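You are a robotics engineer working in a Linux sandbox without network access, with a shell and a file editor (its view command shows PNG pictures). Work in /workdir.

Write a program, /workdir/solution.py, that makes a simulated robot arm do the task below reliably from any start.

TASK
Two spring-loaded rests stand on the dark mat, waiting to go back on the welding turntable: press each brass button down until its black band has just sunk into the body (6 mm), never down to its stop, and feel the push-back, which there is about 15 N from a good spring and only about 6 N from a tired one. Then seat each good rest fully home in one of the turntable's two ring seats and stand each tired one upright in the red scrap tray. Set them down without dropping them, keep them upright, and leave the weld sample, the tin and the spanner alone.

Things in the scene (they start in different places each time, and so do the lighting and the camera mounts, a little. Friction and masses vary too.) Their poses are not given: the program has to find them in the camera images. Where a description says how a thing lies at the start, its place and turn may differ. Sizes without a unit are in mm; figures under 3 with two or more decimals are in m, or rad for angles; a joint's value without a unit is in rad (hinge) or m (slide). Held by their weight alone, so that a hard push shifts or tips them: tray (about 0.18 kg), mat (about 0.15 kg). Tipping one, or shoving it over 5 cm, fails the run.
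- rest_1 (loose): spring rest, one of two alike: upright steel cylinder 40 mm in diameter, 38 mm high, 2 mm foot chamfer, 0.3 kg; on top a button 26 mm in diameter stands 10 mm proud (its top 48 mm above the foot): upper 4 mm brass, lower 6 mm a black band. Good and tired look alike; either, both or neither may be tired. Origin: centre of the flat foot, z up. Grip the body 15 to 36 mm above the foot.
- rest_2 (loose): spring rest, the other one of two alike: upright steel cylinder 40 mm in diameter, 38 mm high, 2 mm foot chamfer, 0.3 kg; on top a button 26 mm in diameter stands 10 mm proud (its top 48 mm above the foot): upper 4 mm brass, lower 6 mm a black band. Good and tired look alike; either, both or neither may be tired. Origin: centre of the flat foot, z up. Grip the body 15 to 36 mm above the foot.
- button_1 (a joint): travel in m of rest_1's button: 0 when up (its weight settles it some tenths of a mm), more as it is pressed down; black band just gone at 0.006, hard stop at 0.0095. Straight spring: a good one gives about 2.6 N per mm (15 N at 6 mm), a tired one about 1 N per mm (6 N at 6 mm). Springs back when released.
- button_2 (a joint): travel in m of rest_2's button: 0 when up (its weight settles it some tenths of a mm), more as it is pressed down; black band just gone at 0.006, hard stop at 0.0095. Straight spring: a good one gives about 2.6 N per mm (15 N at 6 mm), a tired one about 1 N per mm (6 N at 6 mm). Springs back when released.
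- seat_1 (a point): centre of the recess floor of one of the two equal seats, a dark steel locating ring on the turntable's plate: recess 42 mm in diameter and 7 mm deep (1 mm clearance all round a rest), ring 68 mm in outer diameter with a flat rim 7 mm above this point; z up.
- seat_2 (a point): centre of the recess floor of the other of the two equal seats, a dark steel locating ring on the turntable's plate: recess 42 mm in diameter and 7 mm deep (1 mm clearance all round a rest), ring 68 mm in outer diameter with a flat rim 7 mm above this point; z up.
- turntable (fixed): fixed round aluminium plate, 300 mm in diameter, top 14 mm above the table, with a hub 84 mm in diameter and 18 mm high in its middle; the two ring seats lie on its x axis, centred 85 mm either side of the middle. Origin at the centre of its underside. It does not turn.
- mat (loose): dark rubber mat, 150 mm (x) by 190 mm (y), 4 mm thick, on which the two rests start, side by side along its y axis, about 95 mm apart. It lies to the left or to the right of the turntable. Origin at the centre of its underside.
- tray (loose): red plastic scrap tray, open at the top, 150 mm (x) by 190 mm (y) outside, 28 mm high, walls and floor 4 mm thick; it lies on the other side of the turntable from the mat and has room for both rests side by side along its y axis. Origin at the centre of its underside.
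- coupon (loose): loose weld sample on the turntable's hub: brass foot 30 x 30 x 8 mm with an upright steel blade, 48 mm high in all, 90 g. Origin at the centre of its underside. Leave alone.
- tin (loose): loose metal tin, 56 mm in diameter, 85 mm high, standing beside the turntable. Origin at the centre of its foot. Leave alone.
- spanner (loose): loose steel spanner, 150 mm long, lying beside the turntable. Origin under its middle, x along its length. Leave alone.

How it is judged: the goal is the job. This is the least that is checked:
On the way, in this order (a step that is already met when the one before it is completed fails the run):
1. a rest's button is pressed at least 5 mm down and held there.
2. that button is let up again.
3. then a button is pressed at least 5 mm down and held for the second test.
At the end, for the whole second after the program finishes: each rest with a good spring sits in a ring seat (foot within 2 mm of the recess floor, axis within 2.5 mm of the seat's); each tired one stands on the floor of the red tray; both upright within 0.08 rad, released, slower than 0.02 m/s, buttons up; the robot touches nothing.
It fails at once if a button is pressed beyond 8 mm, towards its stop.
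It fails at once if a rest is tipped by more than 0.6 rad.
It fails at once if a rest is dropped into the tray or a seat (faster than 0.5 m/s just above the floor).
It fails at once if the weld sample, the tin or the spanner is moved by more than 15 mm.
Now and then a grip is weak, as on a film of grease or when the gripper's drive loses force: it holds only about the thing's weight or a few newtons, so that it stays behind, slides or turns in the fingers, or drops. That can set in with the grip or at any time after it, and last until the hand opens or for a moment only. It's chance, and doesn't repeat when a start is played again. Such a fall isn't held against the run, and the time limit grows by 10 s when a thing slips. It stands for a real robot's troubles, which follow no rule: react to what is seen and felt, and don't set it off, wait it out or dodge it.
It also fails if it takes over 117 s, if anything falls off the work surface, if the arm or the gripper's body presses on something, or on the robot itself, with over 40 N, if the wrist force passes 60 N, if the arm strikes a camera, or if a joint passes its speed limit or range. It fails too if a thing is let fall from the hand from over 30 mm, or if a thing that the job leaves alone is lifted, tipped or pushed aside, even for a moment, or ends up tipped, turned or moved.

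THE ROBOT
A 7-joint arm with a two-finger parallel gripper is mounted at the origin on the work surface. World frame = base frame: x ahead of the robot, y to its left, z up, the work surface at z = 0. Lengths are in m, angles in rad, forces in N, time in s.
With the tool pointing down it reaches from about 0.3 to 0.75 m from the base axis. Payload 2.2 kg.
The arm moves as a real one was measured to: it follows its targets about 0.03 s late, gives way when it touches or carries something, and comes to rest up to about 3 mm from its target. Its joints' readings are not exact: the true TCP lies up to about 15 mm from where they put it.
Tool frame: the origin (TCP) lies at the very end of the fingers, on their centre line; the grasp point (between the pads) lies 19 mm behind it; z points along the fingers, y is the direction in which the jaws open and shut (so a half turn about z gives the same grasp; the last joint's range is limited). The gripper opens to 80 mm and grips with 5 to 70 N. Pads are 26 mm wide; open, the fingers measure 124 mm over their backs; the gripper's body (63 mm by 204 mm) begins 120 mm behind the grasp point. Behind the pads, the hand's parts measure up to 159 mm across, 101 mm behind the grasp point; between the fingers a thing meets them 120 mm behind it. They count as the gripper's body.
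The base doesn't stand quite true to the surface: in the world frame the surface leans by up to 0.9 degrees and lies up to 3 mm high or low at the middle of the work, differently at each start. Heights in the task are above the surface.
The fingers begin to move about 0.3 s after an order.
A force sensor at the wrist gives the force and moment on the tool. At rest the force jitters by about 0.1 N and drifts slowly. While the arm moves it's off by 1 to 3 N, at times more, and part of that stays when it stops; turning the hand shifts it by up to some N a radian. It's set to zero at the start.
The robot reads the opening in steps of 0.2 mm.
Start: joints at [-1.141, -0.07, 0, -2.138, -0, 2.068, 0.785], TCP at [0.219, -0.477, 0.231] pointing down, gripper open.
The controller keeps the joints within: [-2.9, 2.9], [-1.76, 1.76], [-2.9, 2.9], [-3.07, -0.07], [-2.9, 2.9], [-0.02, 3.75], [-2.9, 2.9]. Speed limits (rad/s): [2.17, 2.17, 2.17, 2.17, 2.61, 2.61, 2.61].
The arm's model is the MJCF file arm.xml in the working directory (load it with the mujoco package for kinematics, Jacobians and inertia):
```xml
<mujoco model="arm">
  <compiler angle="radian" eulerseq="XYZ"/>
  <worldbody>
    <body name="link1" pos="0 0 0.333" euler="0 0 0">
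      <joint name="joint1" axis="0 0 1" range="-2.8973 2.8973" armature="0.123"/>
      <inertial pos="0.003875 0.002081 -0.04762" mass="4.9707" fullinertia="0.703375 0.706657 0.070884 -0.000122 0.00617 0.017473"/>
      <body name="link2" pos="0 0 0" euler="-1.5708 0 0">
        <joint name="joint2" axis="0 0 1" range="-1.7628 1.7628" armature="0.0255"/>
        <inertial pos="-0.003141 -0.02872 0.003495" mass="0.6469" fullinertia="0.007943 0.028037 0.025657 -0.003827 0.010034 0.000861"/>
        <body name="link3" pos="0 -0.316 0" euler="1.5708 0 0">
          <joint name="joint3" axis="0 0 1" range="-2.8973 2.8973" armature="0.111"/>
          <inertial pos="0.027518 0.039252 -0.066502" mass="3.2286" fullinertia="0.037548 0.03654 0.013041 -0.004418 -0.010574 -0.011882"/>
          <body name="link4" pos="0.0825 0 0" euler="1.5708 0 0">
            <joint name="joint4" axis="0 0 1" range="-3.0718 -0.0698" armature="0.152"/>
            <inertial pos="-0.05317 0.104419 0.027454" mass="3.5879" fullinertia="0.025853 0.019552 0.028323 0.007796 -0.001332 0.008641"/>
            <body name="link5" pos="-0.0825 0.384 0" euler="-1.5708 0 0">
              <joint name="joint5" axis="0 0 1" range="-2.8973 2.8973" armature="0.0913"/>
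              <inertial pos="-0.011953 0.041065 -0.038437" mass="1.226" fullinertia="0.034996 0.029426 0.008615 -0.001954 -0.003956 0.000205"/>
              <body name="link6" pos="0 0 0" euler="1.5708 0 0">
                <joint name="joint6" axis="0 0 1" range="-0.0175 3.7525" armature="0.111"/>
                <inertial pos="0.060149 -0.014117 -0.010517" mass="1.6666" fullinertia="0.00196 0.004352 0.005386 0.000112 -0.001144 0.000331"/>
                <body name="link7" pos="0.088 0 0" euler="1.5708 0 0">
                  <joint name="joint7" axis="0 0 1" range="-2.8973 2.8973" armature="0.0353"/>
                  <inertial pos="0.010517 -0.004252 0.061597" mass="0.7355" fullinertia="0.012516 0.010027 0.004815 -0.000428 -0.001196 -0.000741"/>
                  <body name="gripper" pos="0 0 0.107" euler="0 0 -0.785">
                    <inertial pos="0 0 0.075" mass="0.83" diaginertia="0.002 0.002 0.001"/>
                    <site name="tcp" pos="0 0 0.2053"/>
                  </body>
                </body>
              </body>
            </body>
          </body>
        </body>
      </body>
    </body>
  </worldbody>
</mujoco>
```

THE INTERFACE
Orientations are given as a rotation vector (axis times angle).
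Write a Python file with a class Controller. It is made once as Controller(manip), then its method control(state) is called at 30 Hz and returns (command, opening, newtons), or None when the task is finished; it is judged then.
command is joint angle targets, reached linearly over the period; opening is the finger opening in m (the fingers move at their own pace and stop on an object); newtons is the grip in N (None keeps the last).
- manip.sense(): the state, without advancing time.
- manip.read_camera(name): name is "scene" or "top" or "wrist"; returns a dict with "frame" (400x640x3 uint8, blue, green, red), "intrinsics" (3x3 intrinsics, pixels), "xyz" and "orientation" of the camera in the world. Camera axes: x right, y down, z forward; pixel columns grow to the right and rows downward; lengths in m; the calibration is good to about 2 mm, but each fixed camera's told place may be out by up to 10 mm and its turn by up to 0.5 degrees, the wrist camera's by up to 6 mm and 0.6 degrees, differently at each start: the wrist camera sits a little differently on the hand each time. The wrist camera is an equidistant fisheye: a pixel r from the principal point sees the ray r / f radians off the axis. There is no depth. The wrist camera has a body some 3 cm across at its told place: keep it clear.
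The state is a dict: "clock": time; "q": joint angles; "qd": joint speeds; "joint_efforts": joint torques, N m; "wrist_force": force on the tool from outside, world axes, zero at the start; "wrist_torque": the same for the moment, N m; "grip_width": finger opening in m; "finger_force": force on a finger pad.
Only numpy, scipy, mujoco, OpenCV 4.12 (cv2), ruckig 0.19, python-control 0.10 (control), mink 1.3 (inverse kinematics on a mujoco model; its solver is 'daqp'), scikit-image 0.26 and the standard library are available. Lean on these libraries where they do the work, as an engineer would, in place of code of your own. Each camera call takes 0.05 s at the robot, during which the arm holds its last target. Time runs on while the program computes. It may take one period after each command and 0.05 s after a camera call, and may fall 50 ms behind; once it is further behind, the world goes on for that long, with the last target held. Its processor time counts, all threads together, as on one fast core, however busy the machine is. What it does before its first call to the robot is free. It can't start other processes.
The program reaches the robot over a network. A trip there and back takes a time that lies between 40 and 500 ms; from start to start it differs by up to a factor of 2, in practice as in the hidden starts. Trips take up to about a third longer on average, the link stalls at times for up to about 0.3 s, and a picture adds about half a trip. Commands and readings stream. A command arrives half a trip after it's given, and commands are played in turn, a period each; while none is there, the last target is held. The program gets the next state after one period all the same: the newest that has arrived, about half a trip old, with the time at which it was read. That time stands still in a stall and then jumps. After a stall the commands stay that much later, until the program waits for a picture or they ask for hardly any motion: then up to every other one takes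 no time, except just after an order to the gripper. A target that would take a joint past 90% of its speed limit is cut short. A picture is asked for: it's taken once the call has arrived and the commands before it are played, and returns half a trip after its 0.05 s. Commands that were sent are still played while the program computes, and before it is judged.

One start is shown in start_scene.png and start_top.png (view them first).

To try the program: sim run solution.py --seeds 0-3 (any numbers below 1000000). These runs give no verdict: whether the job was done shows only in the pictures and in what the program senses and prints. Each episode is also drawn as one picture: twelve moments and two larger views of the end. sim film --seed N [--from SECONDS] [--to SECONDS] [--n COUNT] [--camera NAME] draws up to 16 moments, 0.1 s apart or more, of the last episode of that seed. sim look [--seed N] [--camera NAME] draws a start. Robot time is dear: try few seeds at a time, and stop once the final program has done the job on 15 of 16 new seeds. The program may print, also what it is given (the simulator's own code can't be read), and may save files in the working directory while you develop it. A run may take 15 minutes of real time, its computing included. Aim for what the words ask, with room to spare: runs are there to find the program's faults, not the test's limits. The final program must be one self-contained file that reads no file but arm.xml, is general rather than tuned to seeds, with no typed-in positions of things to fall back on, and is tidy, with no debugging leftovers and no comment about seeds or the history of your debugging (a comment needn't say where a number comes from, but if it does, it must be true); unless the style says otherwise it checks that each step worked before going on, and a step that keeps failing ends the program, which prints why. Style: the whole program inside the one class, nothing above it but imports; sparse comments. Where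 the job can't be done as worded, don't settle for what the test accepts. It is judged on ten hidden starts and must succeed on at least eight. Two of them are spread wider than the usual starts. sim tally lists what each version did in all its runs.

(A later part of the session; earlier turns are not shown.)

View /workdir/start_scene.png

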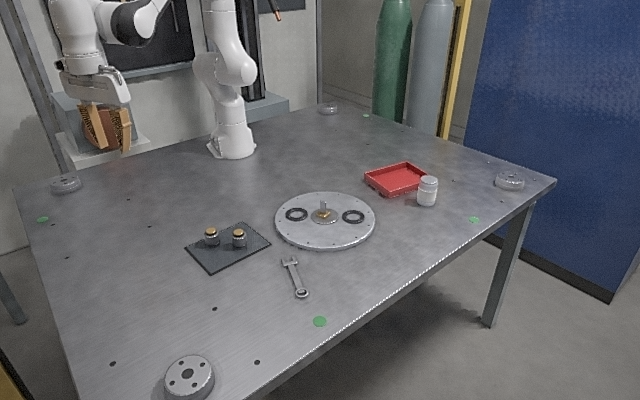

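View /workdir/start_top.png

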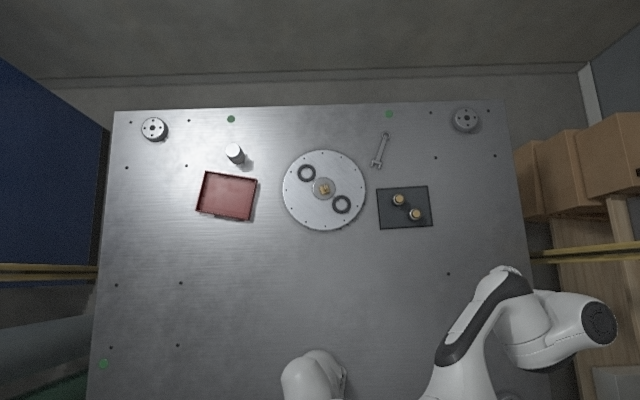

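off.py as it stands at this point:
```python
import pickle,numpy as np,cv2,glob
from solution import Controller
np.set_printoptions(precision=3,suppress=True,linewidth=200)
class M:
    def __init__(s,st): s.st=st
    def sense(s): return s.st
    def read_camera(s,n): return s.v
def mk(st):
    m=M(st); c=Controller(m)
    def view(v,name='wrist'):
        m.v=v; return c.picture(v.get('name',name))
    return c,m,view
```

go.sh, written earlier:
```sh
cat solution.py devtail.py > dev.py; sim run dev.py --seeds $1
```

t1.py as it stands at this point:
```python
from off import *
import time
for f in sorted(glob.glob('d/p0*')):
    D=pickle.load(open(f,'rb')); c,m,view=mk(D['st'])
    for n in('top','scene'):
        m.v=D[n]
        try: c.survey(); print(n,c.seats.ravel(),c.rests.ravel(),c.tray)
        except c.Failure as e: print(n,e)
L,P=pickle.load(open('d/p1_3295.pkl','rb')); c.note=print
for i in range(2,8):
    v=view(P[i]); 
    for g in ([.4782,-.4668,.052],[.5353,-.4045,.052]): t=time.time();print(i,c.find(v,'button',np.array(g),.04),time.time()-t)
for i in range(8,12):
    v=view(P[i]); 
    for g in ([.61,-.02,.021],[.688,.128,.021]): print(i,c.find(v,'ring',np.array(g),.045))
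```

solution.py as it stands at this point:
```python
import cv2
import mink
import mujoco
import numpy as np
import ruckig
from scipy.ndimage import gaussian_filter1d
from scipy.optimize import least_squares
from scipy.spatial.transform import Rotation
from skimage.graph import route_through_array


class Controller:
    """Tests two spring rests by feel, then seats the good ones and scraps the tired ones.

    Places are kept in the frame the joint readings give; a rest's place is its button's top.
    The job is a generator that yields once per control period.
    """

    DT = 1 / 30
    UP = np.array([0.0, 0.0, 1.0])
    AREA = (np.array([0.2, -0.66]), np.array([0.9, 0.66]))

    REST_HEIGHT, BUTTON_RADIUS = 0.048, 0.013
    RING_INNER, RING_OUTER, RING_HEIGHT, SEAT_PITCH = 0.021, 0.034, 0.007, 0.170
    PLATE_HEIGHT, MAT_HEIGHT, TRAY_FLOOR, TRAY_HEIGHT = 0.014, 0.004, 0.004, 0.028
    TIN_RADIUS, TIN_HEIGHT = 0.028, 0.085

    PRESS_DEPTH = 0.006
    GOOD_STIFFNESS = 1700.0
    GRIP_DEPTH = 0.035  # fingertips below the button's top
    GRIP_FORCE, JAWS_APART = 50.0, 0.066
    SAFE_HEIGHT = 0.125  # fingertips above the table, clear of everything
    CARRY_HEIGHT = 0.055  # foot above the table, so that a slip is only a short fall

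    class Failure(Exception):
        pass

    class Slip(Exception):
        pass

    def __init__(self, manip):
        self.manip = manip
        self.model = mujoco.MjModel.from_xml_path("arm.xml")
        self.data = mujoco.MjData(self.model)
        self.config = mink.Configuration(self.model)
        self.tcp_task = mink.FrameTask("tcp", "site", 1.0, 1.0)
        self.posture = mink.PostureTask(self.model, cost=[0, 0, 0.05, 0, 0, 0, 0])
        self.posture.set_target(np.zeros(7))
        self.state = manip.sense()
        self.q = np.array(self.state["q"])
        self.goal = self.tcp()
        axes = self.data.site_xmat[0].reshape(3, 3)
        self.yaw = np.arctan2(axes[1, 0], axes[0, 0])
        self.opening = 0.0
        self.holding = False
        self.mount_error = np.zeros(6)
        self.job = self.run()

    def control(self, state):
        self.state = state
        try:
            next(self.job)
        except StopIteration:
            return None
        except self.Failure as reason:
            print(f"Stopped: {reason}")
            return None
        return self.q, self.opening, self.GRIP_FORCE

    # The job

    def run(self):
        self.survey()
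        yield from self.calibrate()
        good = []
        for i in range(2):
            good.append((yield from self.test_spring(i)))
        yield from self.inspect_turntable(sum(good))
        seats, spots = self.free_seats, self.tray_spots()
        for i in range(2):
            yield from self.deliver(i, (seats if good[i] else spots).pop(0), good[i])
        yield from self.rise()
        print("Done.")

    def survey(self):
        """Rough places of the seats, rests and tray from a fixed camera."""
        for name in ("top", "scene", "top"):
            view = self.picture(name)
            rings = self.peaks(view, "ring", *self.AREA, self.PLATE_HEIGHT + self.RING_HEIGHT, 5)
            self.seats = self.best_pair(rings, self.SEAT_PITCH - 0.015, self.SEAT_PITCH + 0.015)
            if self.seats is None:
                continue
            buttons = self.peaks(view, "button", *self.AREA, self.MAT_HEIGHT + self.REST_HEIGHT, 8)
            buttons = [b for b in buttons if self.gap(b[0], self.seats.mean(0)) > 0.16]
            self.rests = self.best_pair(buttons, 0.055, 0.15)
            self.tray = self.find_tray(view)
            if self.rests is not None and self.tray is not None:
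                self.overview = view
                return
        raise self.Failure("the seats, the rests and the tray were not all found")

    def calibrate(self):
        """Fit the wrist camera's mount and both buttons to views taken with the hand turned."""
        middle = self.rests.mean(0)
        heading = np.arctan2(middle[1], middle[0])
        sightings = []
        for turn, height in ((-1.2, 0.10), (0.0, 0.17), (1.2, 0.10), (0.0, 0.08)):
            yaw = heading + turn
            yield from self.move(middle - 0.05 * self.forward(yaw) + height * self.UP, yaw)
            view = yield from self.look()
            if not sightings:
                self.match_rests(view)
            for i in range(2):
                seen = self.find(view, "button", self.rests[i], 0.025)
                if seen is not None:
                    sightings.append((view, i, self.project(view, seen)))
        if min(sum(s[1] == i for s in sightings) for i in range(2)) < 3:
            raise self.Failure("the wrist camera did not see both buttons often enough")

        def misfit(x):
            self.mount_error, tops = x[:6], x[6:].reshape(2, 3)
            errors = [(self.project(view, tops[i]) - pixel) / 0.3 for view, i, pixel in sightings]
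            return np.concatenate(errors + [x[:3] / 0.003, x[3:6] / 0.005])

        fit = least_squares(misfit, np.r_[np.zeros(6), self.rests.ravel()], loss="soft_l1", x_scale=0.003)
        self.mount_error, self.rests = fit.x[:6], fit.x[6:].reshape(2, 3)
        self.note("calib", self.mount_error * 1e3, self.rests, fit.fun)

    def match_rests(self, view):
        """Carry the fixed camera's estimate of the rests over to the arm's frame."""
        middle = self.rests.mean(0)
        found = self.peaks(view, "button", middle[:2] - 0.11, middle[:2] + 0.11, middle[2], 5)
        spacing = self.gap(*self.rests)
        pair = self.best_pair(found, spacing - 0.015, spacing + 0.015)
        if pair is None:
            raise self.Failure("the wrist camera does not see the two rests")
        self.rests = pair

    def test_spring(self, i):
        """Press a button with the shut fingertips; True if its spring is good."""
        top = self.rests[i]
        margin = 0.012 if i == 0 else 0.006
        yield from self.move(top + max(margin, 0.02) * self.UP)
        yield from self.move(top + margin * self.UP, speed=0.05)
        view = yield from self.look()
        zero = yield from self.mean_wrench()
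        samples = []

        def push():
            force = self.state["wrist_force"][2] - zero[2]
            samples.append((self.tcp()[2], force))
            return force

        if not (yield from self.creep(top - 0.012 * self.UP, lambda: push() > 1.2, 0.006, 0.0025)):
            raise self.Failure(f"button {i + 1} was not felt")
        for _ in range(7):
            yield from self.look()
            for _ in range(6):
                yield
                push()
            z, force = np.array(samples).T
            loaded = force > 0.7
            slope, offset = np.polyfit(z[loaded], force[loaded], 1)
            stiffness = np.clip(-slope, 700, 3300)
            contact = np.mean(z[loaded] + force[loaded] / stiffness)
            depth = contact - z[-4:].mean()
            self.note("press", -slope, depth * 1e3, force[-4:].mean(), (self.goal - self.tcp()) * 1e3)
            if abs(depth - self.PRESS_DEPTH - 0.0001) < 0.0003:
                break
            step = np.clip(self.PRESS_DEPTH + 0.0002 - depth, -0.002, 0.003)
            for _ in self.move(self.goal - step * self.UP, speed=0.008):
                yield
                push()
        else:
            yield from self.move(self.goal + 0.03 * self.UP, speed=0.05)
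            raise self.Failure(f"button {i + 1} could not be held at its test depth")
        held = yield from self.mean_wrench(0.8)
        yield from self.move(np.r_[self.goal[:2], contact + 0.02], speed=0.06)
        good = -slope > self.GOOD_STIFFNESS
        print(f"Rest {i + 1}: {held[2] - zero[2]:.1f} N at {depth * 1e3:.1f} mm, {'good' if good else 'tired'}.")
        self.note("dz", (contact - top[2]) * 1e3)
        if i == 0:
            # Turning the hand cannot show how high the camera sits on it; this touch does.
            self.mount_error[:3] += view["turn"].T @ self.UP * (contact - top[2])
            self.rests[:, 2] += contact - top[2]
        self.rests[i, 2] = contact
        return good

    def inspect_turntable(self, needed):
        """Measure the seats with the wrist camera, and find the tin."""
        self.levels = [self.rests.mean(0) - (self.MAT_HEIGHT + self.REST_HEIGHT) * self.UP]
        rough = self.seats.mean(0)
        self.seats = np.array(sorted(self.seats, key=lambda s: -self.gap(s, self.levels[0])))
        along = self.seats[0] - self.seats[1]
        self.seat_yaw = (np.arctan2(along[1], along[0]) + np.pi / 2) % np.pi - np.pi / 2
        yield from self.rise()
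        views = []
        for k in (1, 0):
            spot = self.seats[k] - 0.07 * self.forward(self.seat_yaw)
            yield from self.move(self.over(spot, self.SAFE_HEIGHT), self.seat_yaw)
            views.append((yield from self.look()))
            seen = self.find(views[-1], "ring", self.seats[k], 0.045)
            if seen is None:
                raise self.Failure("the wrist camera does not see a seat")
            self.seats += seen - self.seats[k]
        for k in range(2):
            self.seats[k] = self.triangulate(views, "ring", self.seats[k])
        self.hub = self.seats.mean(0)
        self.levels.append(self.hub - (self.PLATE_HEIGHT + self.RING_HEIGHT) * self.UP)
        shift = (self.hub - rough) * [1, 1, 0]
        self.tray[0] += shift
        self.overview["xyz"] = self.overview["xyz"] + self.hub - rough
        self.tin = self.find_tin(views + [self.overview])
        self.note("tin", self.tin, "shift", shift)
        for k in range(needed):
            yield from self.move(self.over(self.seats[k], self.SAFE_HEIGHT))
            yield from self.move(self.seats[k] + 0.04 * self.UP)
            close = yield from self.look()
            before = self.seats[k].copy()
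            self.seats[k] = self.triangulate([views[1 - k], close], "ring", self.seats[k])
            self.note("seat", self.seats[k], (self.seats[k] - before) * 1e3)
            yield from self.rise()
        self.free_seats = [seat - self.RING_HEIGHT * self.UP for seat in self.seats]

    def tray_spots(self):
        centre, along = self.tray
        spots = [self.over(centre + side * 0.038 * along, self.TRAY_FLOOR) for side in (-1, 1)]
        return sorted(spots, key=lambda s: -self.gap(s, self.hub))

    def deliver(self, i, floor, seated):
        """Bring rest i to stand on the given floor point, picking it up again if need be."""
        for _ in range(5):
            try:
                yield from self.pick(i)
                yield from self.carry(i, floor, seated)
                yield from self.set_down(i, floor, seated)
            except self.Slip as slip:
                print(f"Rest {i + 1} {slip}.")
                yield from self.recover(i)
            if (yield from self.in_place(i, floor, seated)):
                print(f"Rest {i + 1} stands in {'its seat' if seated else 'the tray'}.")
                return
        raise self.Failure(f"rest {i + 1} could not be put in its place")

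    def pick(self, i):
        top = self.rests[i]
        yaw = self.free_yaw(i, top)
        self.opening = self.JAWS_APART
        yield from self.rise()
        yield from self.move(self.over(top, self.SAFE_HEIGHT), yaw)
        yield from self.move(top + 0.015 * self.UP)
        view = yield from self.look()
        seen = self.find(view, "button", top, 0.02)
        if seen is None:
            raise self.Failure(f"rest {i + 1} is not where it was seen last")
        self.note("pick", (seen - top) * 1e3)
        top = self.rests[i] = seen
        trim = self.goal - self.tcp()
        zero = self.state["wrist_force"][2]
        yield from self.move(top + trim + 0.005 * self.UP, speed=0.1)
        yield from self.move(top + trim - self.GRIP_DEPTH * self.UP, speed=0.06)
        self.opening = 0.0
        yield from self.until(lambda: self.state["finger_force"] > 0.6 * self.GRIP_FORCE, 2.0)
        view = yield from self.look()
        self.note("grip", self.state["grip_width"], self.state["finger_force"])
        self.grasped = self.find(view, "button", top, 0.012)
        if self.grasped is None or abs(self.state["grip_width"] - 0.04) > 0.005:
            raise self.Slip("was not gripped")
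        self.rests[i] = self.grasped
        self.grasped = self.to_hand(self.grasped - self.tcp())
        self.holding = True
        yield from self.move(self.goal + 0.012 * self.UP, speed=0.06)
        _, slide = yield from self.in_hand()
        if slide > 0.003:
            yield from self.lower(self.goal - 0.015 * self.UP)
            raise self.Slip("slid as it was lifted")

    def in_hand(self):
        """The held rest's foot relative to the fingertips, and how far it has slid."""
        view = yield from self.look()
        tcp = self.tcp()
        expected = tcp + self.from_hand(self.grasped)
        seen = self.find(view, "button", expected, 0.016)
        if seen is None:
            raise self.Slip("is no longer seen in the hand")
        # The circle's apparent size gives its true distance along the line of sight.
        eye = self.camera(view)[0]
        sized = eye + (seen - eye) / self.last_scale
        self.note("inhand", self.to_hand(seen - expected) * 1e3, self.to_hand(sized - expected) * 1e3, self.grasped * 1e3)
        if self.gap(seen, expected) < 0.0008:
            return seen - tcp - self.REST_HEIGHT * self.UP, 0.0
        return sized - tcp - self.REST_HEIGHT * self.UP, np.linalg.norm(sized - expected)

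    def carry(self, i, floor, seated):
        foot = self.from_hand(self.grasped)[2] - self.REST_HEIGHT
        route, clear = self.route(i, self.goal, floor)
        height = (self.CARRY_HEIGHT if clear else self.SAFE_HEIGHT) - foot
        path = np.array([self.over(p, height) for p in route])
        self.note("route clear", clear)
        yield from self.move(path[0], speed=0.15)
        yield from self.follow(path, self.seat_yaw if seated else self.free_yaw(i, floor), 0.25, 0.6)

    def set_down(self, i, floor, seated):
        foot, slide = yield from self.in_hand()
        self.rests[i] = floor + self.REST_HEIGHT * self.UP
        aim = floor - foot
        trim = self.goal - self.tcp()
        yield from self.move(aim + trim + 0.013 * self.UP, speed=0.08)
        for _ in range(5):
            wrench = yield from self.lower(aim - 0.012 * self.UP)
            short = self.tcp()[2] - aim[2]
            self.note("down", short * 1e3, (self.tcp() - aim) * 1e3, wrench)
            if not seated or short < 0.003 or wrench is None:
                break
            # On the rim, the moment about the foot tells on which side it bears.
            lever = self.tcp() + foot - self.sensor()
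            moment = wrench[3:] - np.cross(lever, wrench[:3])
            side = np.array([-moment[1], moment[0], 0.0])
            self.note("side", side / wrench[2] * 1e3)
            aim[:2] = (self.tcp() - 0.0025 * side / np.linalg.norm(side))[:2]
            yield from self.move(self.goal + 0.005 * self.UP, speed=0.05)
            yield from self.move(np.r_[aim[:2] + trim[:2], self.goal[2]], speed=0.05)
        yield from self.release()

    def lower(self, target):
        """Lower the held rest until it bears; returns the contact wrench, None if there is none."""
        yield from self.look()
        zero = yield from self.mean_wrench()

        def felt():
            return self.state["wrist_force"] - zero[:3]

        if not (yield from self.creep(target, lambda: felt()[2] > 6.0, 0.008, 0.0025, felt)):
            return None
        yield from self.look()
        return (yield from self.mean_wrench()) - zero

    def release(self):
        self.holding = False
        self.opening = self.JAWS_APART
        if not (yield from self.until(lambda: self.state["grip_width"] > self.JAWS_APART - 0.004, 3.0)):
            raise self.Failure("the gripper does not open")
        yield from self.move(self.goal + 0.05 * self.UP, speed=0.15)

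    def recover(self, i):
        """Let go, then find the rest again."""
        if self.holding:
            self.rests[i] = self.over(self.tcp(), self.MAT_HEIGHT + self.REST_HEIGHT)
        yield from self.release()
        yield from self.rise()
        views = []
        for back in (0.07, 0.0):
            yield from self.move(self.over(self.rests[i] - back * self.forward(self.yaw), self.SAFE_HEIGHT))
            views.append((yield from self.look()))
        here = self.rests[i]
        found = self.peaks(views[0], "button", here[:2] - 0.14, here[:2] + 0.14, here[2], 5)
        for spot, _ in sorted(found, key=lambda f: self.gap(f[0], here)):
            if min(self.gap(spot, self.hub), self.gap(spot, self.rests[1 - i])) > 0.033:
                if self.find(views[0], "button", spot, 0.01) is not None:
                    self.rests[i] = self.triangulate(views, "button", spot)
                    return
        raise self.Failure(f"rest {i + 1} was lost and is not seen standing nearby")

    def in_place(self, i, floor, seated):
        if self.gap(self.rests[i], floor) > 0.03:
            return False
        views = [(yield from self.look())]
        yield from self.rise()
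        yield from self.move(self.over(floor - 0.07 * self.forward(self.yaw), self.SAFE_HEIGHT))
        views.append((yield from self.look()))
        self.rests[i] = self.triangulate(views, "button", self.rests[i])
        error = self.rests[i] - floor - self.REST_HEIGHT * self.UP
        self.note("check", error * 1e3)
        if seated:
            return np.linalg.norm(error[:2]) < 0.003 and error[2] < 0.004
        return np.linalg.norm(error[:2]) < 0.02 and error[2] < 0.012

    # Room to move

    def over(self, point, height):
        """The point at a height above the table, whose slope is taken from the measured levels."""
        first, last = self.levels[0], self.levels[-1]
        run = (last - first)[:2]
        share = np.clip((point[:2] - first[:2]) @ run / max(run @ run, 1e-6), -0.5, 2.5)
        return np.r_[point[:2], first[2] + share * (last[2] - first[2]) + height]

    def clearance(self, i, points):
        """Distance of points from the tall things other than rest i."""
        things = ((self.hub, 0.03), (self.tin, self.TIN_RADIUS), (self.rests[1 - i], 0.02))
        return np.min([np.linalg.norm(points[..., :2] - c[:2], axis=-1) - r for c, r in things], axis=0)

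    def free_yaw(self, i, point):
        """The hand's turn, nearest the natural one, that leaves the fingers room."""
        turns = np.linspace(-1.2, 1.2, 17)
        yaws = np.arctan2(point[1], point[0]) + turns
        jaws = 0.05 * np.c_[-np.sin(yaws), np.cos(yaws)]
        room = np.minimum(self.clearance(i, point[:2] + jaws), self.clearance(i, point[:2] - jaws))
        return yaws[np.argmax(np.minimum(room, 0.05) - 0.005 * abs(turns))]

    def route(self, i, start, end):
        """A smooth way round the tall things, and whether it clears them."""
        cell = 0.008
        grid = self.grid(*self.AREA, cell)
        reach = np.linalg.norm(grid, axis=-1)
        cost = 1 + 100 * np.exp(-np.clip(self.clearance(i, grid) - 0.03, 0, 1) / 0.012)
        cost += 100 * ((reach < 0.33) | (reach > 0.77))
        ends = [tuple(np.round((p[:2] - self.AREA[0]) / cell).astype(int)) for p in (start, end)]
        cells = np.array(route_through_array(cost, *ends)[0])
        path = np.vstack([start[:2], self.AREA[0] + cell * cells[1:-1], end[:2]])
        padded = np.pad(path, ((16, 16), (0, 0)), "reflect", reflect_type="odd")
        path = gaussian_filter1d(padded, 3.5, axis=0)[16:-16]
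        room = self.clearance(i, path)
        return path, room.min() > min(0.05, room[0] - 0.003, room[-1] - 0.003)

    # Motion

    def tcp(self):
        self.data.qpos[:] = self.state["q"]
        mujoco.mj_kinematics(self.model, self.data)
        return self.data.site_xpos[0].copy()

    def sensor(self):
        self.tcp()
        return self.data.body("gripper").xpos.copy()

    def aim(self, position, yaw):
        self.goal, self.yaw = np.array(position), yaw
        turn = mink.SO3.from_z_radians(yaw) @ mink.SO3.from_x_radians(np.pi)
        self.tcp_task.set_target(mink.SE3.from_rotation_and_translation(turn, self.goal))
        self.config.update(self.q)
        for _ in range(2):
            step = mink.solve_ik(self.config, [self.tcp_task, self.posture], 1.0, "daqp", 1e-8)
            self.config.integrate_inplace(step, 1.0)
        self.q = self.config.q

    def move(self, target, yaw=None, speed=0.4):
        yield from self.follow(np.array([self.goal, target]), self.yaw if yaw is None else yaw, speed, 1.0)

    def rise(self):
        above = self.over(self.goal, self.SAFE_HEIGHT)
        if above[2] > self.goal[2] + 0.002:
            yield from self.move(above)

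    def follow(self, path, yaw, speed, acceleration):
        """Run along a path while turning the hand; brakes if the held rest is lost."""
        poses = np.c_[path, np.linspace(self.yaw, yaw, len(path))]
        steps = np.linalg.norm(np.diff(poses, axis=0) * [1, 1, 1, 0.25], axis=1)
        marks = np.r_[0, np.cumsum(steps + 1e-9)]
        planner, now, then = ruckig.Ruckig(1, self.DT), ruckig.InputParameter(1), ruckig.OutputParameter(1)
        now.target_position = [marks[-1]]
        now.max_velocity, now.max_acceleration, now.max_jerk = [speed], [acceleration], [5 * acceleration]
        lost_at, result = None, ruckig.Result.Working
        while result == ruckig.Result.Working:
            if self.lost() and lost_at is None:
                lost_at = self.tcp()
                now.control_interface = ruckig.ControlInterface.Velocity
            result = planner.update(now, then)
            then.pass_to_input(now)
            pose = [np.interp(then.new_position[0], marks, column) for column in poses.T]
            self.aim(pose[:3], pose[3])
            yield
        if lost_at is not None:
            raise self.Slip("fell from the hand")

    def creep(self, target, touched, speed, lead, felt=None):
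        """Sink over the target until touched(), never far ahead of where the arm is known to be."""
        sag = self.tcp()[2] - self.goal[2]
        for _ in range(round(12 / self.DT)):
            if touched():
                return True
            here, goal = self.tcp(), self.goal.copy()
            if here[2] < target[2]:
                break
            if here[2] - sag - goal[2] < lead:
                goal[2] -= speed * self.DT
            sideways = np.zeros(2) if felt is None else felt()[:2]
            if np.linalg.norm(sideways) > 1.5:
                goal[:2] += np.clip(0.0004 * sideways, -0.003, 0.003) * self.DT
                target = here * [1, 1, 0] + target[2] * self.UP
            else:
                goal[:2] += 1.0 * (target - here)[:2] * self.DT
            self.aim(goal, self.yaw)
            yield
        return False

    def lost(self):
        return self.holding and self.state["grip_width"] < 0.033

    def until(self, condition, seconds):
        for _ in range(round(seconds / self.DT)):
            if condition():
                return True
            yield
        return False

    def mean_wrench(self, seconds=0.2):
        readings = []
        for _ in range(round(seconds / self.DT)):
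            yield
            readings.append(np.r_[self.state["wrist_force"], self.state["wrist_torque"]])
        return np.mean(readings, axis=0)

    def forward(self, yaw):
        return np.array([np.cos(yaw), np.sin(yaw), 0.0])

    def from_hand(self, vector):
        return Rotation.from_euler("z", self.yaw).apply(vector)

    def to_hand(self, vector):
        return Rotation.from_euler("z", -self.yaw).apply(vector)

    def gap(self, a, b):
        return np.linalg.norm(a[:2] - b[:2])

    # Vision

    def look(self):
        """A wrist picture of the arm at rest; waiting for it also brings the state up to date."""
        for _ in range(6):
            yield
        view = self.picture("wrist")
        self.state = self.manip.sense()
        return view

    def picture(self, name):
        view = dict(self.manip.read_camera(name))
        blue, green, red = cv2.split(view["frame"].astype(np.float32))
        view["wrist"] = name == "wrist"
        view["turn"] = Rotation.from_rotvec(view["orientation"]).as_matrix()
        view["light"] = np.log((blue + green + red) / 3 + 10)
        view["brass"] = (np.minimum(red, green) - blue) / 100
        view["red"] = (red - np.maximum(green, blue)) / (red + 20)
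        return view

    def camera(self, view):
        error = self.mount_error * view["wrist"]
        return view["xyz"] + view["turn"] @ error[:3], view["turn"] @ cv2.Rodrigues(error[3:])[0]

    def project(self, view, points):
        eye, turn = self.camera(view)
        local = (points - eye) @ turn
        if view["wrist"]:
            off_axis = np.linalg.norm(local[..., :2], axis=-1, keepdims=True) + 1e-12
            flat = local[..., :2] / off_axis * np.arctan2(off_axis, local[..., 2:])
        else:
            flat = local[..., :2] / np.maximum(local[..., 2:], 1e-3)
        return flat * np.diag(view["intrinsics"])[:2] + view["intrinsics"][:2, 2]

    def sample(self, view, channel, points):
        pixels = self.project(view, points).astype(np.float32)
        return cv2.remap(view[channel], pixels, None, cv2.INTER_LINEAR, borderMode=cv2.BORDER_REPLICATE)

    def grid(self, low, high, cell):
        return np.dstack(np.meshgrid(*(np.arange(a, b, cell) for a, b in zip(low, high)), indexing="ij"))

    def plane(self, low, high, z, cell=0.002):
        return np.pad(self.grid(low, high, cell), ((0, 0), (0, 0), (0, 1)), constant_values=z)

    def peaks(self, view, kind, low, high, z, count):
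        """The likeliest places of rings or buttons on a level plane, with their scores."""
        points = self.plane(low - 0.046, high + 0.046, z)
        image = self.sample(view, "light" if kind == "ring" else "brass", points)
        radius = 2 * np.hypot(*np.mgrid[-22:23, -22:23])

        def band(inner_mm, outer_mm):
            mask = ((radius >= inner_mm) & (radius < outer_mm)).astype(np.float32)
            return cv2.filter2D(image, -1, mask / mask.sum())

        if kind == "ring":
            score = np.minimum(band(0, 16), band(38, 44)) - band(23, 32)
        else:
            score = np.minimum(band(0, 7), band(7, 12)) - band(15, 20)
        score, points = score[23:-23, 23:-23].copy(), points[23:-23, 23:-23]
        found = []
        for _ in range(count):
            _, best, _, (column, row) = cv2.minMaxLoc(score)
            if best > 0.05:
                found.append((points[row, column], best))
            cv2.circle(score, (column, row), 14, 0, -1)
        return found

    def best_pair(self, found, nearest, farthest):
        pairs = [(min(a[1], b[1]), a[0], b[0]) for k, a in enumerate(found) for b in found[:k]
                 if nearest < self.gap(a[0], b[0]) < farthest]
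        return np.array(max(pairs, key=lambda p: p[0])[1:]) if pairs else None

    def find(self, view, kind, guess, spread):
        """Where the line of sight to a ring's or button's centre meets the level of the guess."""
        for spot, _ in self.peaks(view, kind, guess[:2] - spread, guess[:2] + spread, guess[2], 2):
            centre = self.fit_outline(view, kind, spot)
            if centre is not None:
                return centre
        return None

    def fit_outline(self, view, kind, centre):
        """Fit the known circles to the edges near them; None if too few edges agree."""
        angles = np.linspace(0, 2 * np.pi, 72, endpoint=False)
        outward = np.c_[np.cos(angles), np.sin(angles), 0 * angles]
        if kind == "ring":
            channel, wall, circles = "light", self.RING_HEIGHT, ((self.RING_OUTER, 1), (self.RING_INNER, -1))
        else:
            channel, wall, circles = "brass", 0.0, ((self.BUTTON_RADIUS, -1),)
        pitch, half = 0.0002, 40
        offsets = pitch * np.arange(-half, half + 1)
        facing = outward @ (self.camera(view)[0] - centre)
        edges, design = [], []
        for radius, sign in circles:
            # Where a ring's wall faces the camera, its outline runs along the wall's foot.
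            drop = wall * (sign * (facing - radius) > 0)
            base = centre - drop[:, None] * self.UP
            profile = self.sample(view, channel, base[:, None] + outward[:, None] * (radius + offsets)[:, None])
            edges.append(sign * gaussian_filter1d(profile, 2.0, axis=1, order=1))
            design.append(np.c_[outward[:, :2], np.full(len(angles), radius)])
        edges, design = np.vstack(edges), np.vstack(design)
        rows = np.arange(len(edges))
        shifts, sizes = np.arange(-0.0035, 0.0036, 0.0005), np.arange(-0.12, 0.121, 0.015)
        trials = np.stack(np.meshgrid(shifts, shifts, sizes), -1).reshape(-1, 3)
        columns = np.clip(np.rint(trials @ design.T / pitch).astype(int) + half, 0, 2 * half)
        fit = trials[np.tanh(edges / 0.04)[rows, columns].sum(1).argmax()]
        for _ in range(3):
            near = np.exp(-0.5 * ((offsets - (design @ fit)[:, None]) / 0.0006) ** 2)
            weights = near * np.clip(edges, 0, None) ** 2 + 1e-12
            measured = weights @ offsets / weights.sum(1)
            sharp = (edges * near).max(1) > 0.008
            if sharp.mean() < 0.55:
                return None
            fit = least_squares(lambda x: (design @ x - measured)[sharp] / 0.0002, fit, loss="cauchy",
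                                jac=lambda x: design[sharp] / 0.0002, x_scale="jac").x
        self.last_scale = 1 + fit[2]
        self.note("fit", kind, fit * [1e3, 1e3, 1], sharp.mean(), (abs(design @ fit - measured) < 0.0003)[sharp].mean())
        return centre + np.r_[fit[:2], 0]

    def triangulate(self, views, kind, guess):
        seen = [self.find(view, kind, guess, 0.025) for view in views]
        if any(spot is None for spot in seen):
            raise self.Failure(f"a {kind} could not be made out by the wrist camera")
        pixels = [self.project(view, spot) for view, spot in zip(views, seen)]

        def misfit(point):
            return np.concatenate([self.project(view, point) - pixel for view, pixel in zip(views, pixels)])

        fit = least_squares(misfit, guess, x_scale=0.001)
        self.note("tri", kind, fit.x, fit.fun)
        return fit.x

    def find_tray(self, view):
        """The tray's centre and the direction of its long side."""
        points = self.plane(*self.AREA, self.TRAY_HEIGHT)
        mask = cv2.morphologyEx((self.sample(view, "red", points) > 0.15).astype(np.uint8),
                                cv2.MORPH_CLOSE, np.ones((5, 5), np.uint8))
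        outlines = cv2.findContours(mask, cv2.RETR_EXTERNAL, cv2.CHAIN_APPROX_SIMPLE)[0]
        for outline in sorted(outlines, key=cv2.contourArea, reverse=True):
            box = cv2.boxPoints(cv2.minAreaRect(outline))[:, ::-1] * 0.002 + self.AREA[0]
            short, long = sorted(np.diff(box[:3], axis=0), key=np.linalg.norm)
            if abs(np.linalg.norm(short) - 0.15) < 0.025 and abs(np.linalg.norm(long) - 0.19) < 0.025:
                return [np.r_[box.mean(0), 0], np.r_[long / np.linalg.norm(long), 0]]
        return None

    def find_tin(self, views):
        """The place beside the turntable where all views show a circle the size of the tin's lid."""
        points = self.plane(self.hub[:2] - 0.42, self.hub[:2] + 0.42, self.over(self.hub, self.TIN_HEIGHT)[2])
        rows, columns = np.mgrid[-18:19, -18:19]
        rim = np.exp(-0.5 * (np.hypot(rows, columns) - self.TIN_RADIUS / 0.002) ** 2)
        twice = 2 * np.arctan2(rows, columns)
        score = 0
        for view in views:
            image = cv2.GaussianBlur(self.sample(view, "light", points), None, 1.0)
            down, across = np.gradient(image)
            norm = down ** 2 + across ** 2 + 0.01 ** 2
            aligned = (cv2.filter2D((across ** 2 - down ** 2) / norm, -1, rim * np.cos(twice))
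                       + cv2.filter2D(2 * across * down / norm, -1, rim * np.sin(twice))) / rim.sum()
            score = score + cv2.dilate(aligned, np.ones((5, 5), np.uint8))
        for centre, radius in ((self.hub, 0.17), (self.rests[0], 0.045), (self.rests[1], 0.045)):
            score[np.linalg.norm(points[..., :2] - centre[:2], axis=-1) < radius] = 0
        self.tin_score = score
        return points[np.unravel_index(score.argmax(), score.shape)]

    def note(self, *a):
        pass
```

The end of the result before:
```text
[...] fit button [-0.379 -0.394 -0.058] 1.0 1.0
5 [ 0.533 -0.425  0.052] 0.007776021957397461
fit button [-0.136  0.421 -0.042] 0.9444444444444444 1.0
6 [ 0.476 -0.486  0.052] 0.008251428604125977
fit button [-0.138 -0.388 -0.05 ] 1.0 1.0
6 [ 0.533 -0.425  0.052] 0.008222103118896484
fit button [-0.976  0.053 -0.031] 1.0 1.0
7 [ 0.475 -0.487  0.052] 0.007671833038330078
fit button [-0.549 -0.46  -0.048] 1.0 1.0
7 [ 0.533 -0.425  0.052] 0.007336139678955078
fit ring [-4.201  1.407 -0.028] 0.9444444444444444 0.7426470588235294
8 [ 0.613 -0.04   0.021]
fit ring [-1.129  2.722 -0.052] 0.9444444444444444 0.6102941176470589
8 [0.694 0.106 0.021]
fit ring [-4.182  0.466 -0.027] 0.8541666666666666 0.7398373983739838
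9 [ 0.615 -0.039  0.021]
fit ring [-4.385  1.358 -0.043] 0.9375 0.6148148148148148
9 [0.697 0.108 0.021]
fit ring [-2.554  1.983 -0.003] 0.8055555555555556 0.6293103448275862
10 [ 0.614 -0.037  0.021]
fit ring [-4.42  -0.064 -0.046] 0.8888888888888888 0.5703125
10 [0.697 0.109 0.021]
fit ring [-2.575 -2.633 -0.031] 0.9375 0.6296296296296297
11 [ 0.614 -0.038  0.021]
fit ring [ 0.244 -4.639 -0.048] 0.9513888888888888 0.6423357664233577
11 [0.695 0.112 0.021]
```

```bash
cd /workdir; python - <<'E'
import re
s=open('solution.py').read()
s=s.replace("""            centre = self.fit_outline(view, kind, spot)
            if centre is not None:
                return centre
""","""            centre = self.fit_outline(view, kind, spot)
            if centre is not None:
                return self.fit_outline(view, kind, centre)
""")
s=s.replace("np.arange(-0.0035, 0.0036, 0.0005)","np.arange(-0.005, 0.0051, 0.0005)").replace("pitch, half = 0.0002, 40","pitch, half = 0.0002, 55")
open('solution.py','w').write(s)
E
cat >> off.py <<'E'
def overlay(c,v,p,kind,sc=None,Z=5,h=55):
    sc=sc or c.last_scale
    u=c.project(v,p); x,y=(u-h).astype(int)
    im=cv2.warpAffine(v['frame'],np.array([[Z,0,-Z*x],[0,Z,-Z*y]],float),(2*h*Z,2*h*Z),flags=cv2.INTER_CUBIC)
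    a=np.linspace(0,6.283,36,endpoint=False); o=np.c_[np.cos(a),np.sin(a),0*a]
    for r in ((.034,.021) if kind=='ring' else (.013,)):
        for q in c.project(v,p+o*r*sc): cv2.circle(im,tuple(((q-[x,y])*Z).round().astype(int)),1,(0,0,255),-1)
    return im
def sheet(ims,n=3):
    ims=list(ims)
    while len(ims)%n: ims.append(0*ims[0])
    cv2.imwrite('m.png',np.vstack([np.hstack(ims[i:i+n]) for i in range(0,len(ims),n)]))
E
cat > t1.py <<'E'
from off import *
L,P=pickle.load(open('d/p1_3295.pkl','rb')); c,m,view=mk(L[0][0]); c.note=print
ims=[]
for i in range(8,11):
    v=view(P[i]); 
    for g in ([.61,-.02,.013],[.688,.128,.013]): p=c.find(v,'ring',np.array(g),.045); ims.append(overlay(c,v,p,'ring'))
sheet(ims)
for f in sorted(glob.glob('d/p0*')):
    D=pickle.load(open(f,'rb')); v=view(D['scene'],'scene')
    print(c.peaks(v,'ring',*c.AREA,.021,4),c.peaks(v,'button',*c.AREA,.052,5),c.find_tray(v),sep='\n')
E
python t1.py
```

View /workdir/m.png

```text
fit ring [-4.171  1.331  0.001] 0.9166666666666666 0.7575757575757576
fit ring [-0.184  0.168  0.008] 0.9375 0.7555555555555555
fit ring [-0.656  4.64  -0.025] 0.9305555555555556 0.5970149253731343
fit ring [-0.315  0.073 -0.019] 0.9166666666666666 0.6742424242424242
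fit ring [-4.42   0.209  0.002] 0.8819444444444444 0.6614173228346457
fit ring [ 0. -0.  0.] 0.8680555555555556 0.592
fit ring [-4.789 -0.533 -0.012] 0.8958333333333334 0.7751937984496124
fit ring [-0.139  0.106 -0.004] 0.9027777777777778 0.7384615384615385
fit ring [-1.912  1.39   0.055] 0.7777777777777778 0.625
fit ring [ 0.05  -0.461  0.045] 0.7291666666666666 0.6571428571428571
fit ring [-4.973 -0.104 -0.01 ] 0.9027777777777778 0.6076923076923076
fit ring [-0.161  0.069  0.001] 0.9236111111111112 0.6015037593984962
[(array([0.632, 0.002, 0.021]), 0.797053337097168), (array([0.534, 0.148, 0.021]), 0.6965851783752441), (array([ 0.568, -0.392,  0.021]), 0.29553890228271484), (array([ 0.618, -0.284,  0.021]), 0.23786687850952148)]
[(array([ 0.57 , -0.382,  0.052]), 0.19939573109149933), (array([ 0.612, -0.29 ,  0.052]), 0.198577880859375), (array([0.62 , 0.038, 0.052]), 0.10127171128988266)]
None
[(array([ 0.632, -0.046,  0.021]), 0.9968662261962891), (array([0.712, 0.102, 0.021]), 0.9092731475830078), (array([ 0.586, -0.402,  0.021]), 0.34353065490722656), (array([ 0.582, -0.468,  0.021]), 0.3206460475921631)]
[(array([ 0.556, -0.426,  0.052]), 0.19222016632556915), (array([ 0.5  , -0.488,  0.052]), 0.1442808210849762), (array([0.694, 0.01 , 0.052]), 0.13190516829490662), (array([0.522, 0.66 , 0.052]), 0.05459567904472351), (array([ 0.664, -0.076,  0.052]), 0.05043291673064232)]
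None
[(array([ 0.536, -0.024,  0.021]), 0.7576789855957031), (array([0.696, 0.012, 0.021]), 0.7319850921630859), (array([ 0.582, -0.236,  0.021]), 0.25409698486328125), (array([ 0.532, -0.22 ,  0.021]), 0.20951366424560547)]
[(array([ 0.578, -0.246,  0.052]), 0.18269643187522888), (array([ 0.558, -0.356,  0.052]), 0.17723853886127472), (array([0.528, 0.658, 0.052]), 0.10849186778068542), (array([ 0.648, -0.028,  0.052]), 0.10838523507118225), (array([0.544, 0.634, 0.052]), 0.08955806493759155)]
None
```

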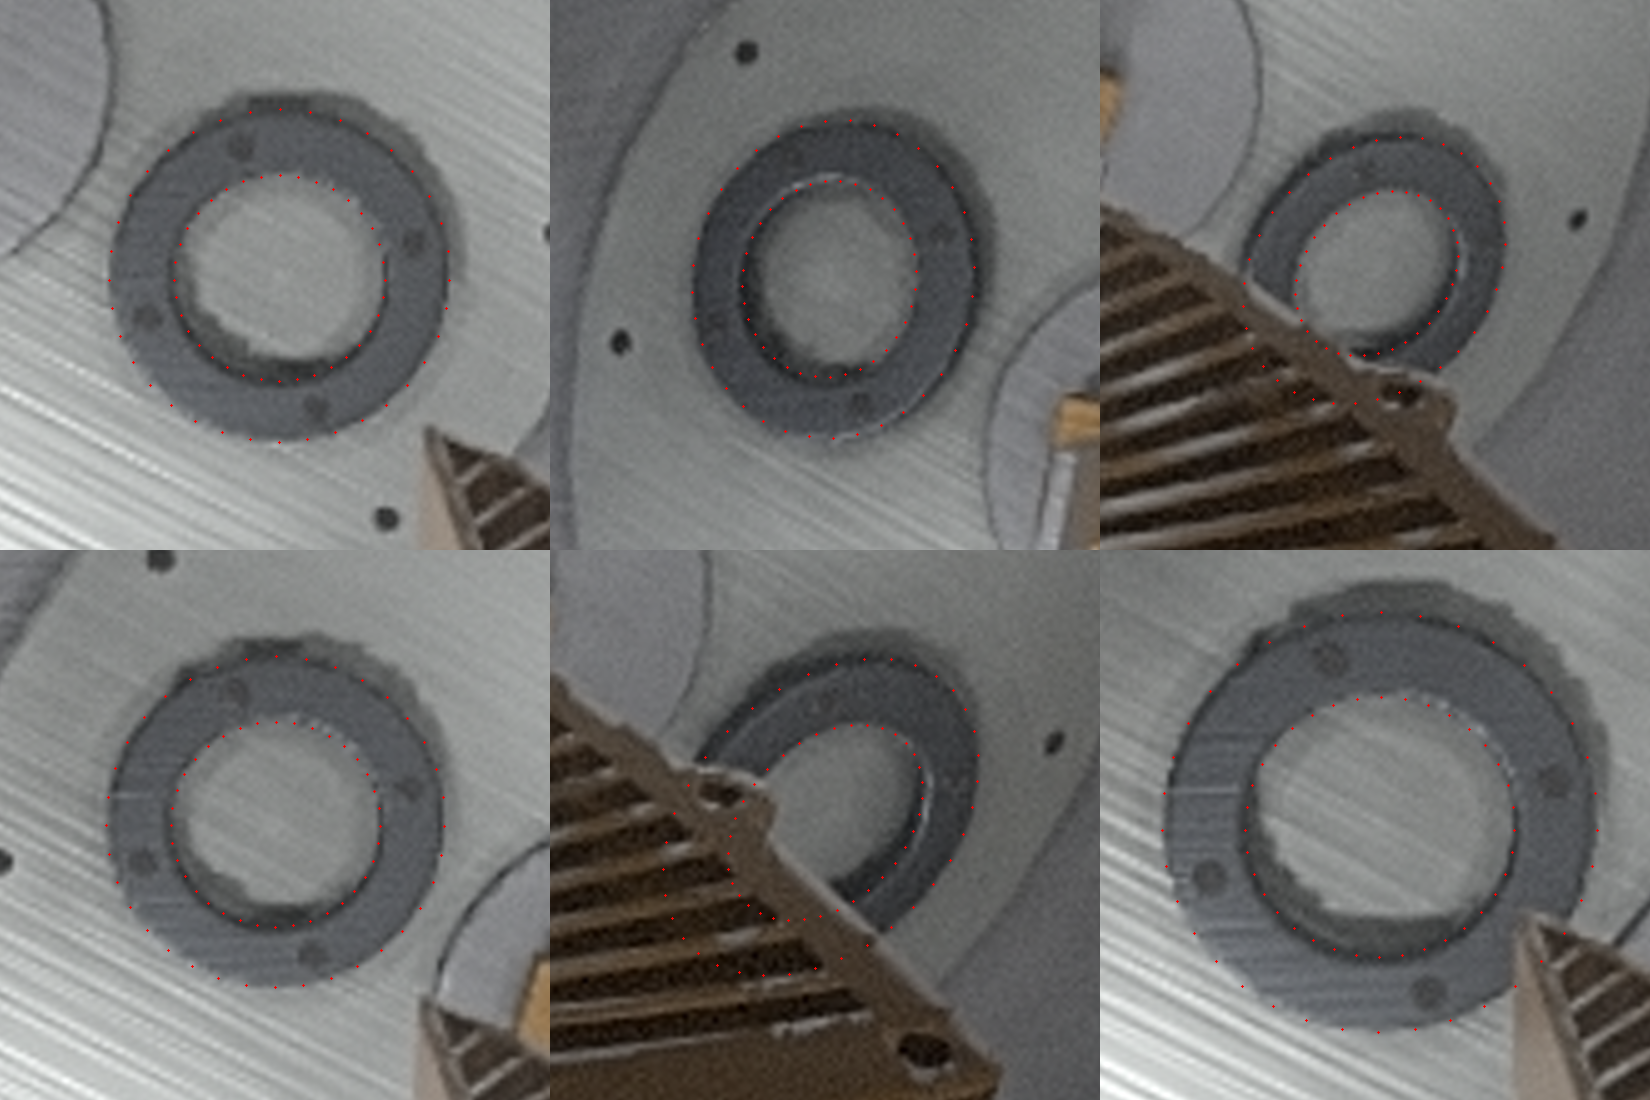

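```bash
cd /workdir; python - <<'E'
s=open('solution.py').read()
a=s.index("        rough = self.seats.mean(0)\n"); b=s.index("    def tray_spots")
s=s[:a]+'''        rough = self.seats.mean(0)
        self.seats = np.array(sorted(self.seats, key=lambda s: self.gap(s, self.levels[0])))
        along = self.seats[0] - self.seats[1]
        self.seat_yaw = (np.arctan2(along[1], along[0]) + np.pi / 2) % np.pi - np.pi / 2
        self.opening = self.JAWS_APART
        views = []
        for k in range(2):
            yield from self.rise()
            spot = self.seats[k] - 0.07 * self.forward(self.seat_yaw)
            yield from self.move(self.over(spot, self.SAFE_HEIGHT), self.seat_yaw)
            views.append((yield from self.look()))
            seen = self.find(views[-1], "ring", self.seats[k], 0.045)
            if seen is None:
                raise self.Failure("the wrist camera does not see a seat")
            self.seats[k:] += self.by_size(views[-1], seen, self.last_scale) - self.seats[k]
            if k < needed:
                yield from self.move(self.over(self.seats[k], self.SAFE_HEIGHT))
                yield from self.move(self.seats[k] + 0.04 * self.UP)
                views.append((yield from self.look()))
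                before = self.seats[k].copy()
                self.seats[k] = self.triangulate(views[-2:], "ring", self.seats[k])
                self.note("seat", self.seats[k], (self.seats[k] - before) * 1e3)
        self.note("pitch", self.gap(*self.seats) * 1e3)
        if abs(self.gap(*self.seats) - self.SEAT_PITCH) > 0.008:
            raise self.Failure("the measured seats do not fit the turntable")
        self.hub = self.seats.mean(0)
        self.levels.append(self.hub - (self.PLATE_HEIGHT + self.RING_HEIGHT) * self.UP)
        self.tray[0] += self.hub - rough
        self.overview["xyz"] = self.overview["xyz"] + self.hub - rough
        self.tin = self.find_tin(views + [self.overview])
        self.note("tin", self.tin, "shift", self.hub - rough)
        self.free_seats = [seat - self.RING_HEIGHT * self.UP for seat in self.seats[:needed][::-1]]

'''+s[b:]
s=s.replace('''        # The circle's apparent size gives its true distance along the line of sight.
        eye = self.camera(view)[0]
        sized = eye + (seen - eye) / self.last_scale
''','''        sized = self.by_size(view, seen, self.last_scale / self.grasped_scale)
''')
s=s.replace("        self.rests[i] = self.grasped\n","        self.rests[i], self.grasped_scale = self.grasped, self.last_scale\n")
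s=s.replace("    def triangulate(",'''    def by_size(self, view, seen, scale):
        """Move a sighting along its line of sight to where its circle has the true size."""
        eye = self.camera(view)[0]
        return eye + (seen - eye) / scale

    def triangulate(''')
s=s.replace("        self.survey()\n","        yield from self.survey()\n")
s=s.replace('''        for name in ("top", "scene", "top"):
            view = self.picture(name)
''','''        for attempt in range(3):
            if attempt == 1:
                # The arm may be hiding something: swing it away from the work.
                yield from self.move(Rotation.from_euler("z", -0.45).apply(self.goal), self.yaw - 0.45)
            view = self.picture("top")
''')
open('solution.py','w').write(s)
E
sh go.sh 1
```

```text
seed 1: ran (99.65 s, 0.4 s of it while the program computed)
  peaks (forces smoothed over 0.04 s; joint_speed as a share of its limit): {'wrist_N': 5.59, 'joint_speed': 0.64}
  printed:
    8.4 P4 calib [ 5.356 -3.353 -0.71   0.287 -2.955 -0.556] [[ 0.479 -0.491  0.052]
     [ 0.536 -0.429  0.053]] [ 0.295  0.216  0.234 -0.057 -0.723 -0.246 -0.265  0.25  -0.039  0.186  0.063  0.274  0.433 -0.236 -0.189 -0.424  1.785 -1.118 -0.237  0.057 -0.591 -0.111]
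    14.9 P6 press 868.739 2.009 1.737 [-0.196 -1.082 -1.115]
    16.1 P7 press 866.496 4.107 3.535 [-0.203 -1.077 -2.011]
    17.2 P8 press 899.878 5.421 4.957 [-0.194 -1.059 -2.713]
    18.3 P9 press 914.418 5.926 5.469 [-0.211 -1.076 -2.944]
    Rest 1: 5.5 N at 5.9 mm, tired.
    19.8 P9 dz -3.997
    24.6 P11 press 788.650 2.498 1.955 [ 0.54  -1.138 -0.931]
    25.9 P12 press 905.622 4.161 3.863 [ 0.531 -1.126 -2.021]
    27.0 P13 press 913.585 5.640 5.169 [ 0.519 -1.129 -2.56 ]
    28.0 P14 press 912.199 5.853 5.276 [ 0.52  -1.11  -2.921]
    Rest 2: 5.4 N at 5.9 mm, tired.
    29.4 P14 dz -1.236
    34.4 P16 pitch 169.761
    34.4 P16 tin [0.548 0.17  0.072] shift [ 0.007 -0.024 -0.013]
    38.8 P17 pick [-1.075 -0.916  0.   ]
    41.7 P18 grip 0.037 49.983
    42.7 P19 inhand [-0.015 -0.18   0.   ] [-0.054 -0.17  -0.079] [ 0.193 -0.927 34.887]
    42.7 P19 route clear True
    49.2 P20 inhand [-0.209  0.306  0.   ] [-1.371  0.596 -2.319] [ 0.193 -0.927 34.887]
    62.7 P21 down 12.408 [-0.005 -0.142 12.408] None
    66.8 P23 check [-1.013 -0.819  7.877]
    Rest 1 stands in the tray.
    70.8 P24 pick [ 1.434 -0.618  0.   ]
    73.7 P25 grip 0.037 49.984
    74.6 P26 inhand [-0.076  0.011  0.   ] [ 0.018 -0.012  0.188] [ 0.733 -0.66  35.032]
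    74.6 P26 route clear True
    80.5 P27 inhand [ 0.34  -0.122  0.   ] [ 1.384 -0.385  2.109] [ 0.733 -0.66  35.032]
    94.0 P28 down 11.509 [-0.6   -0.283 11.509] None
    98.1 P30 check [-1.338 -2.634  6.824]
    Rest 2 stands in the tray.
    Done.
    file d/r_3295_263.pkl
seed 1 drawn, picture: /workdir/pics/film_5_1.png
1 run
```

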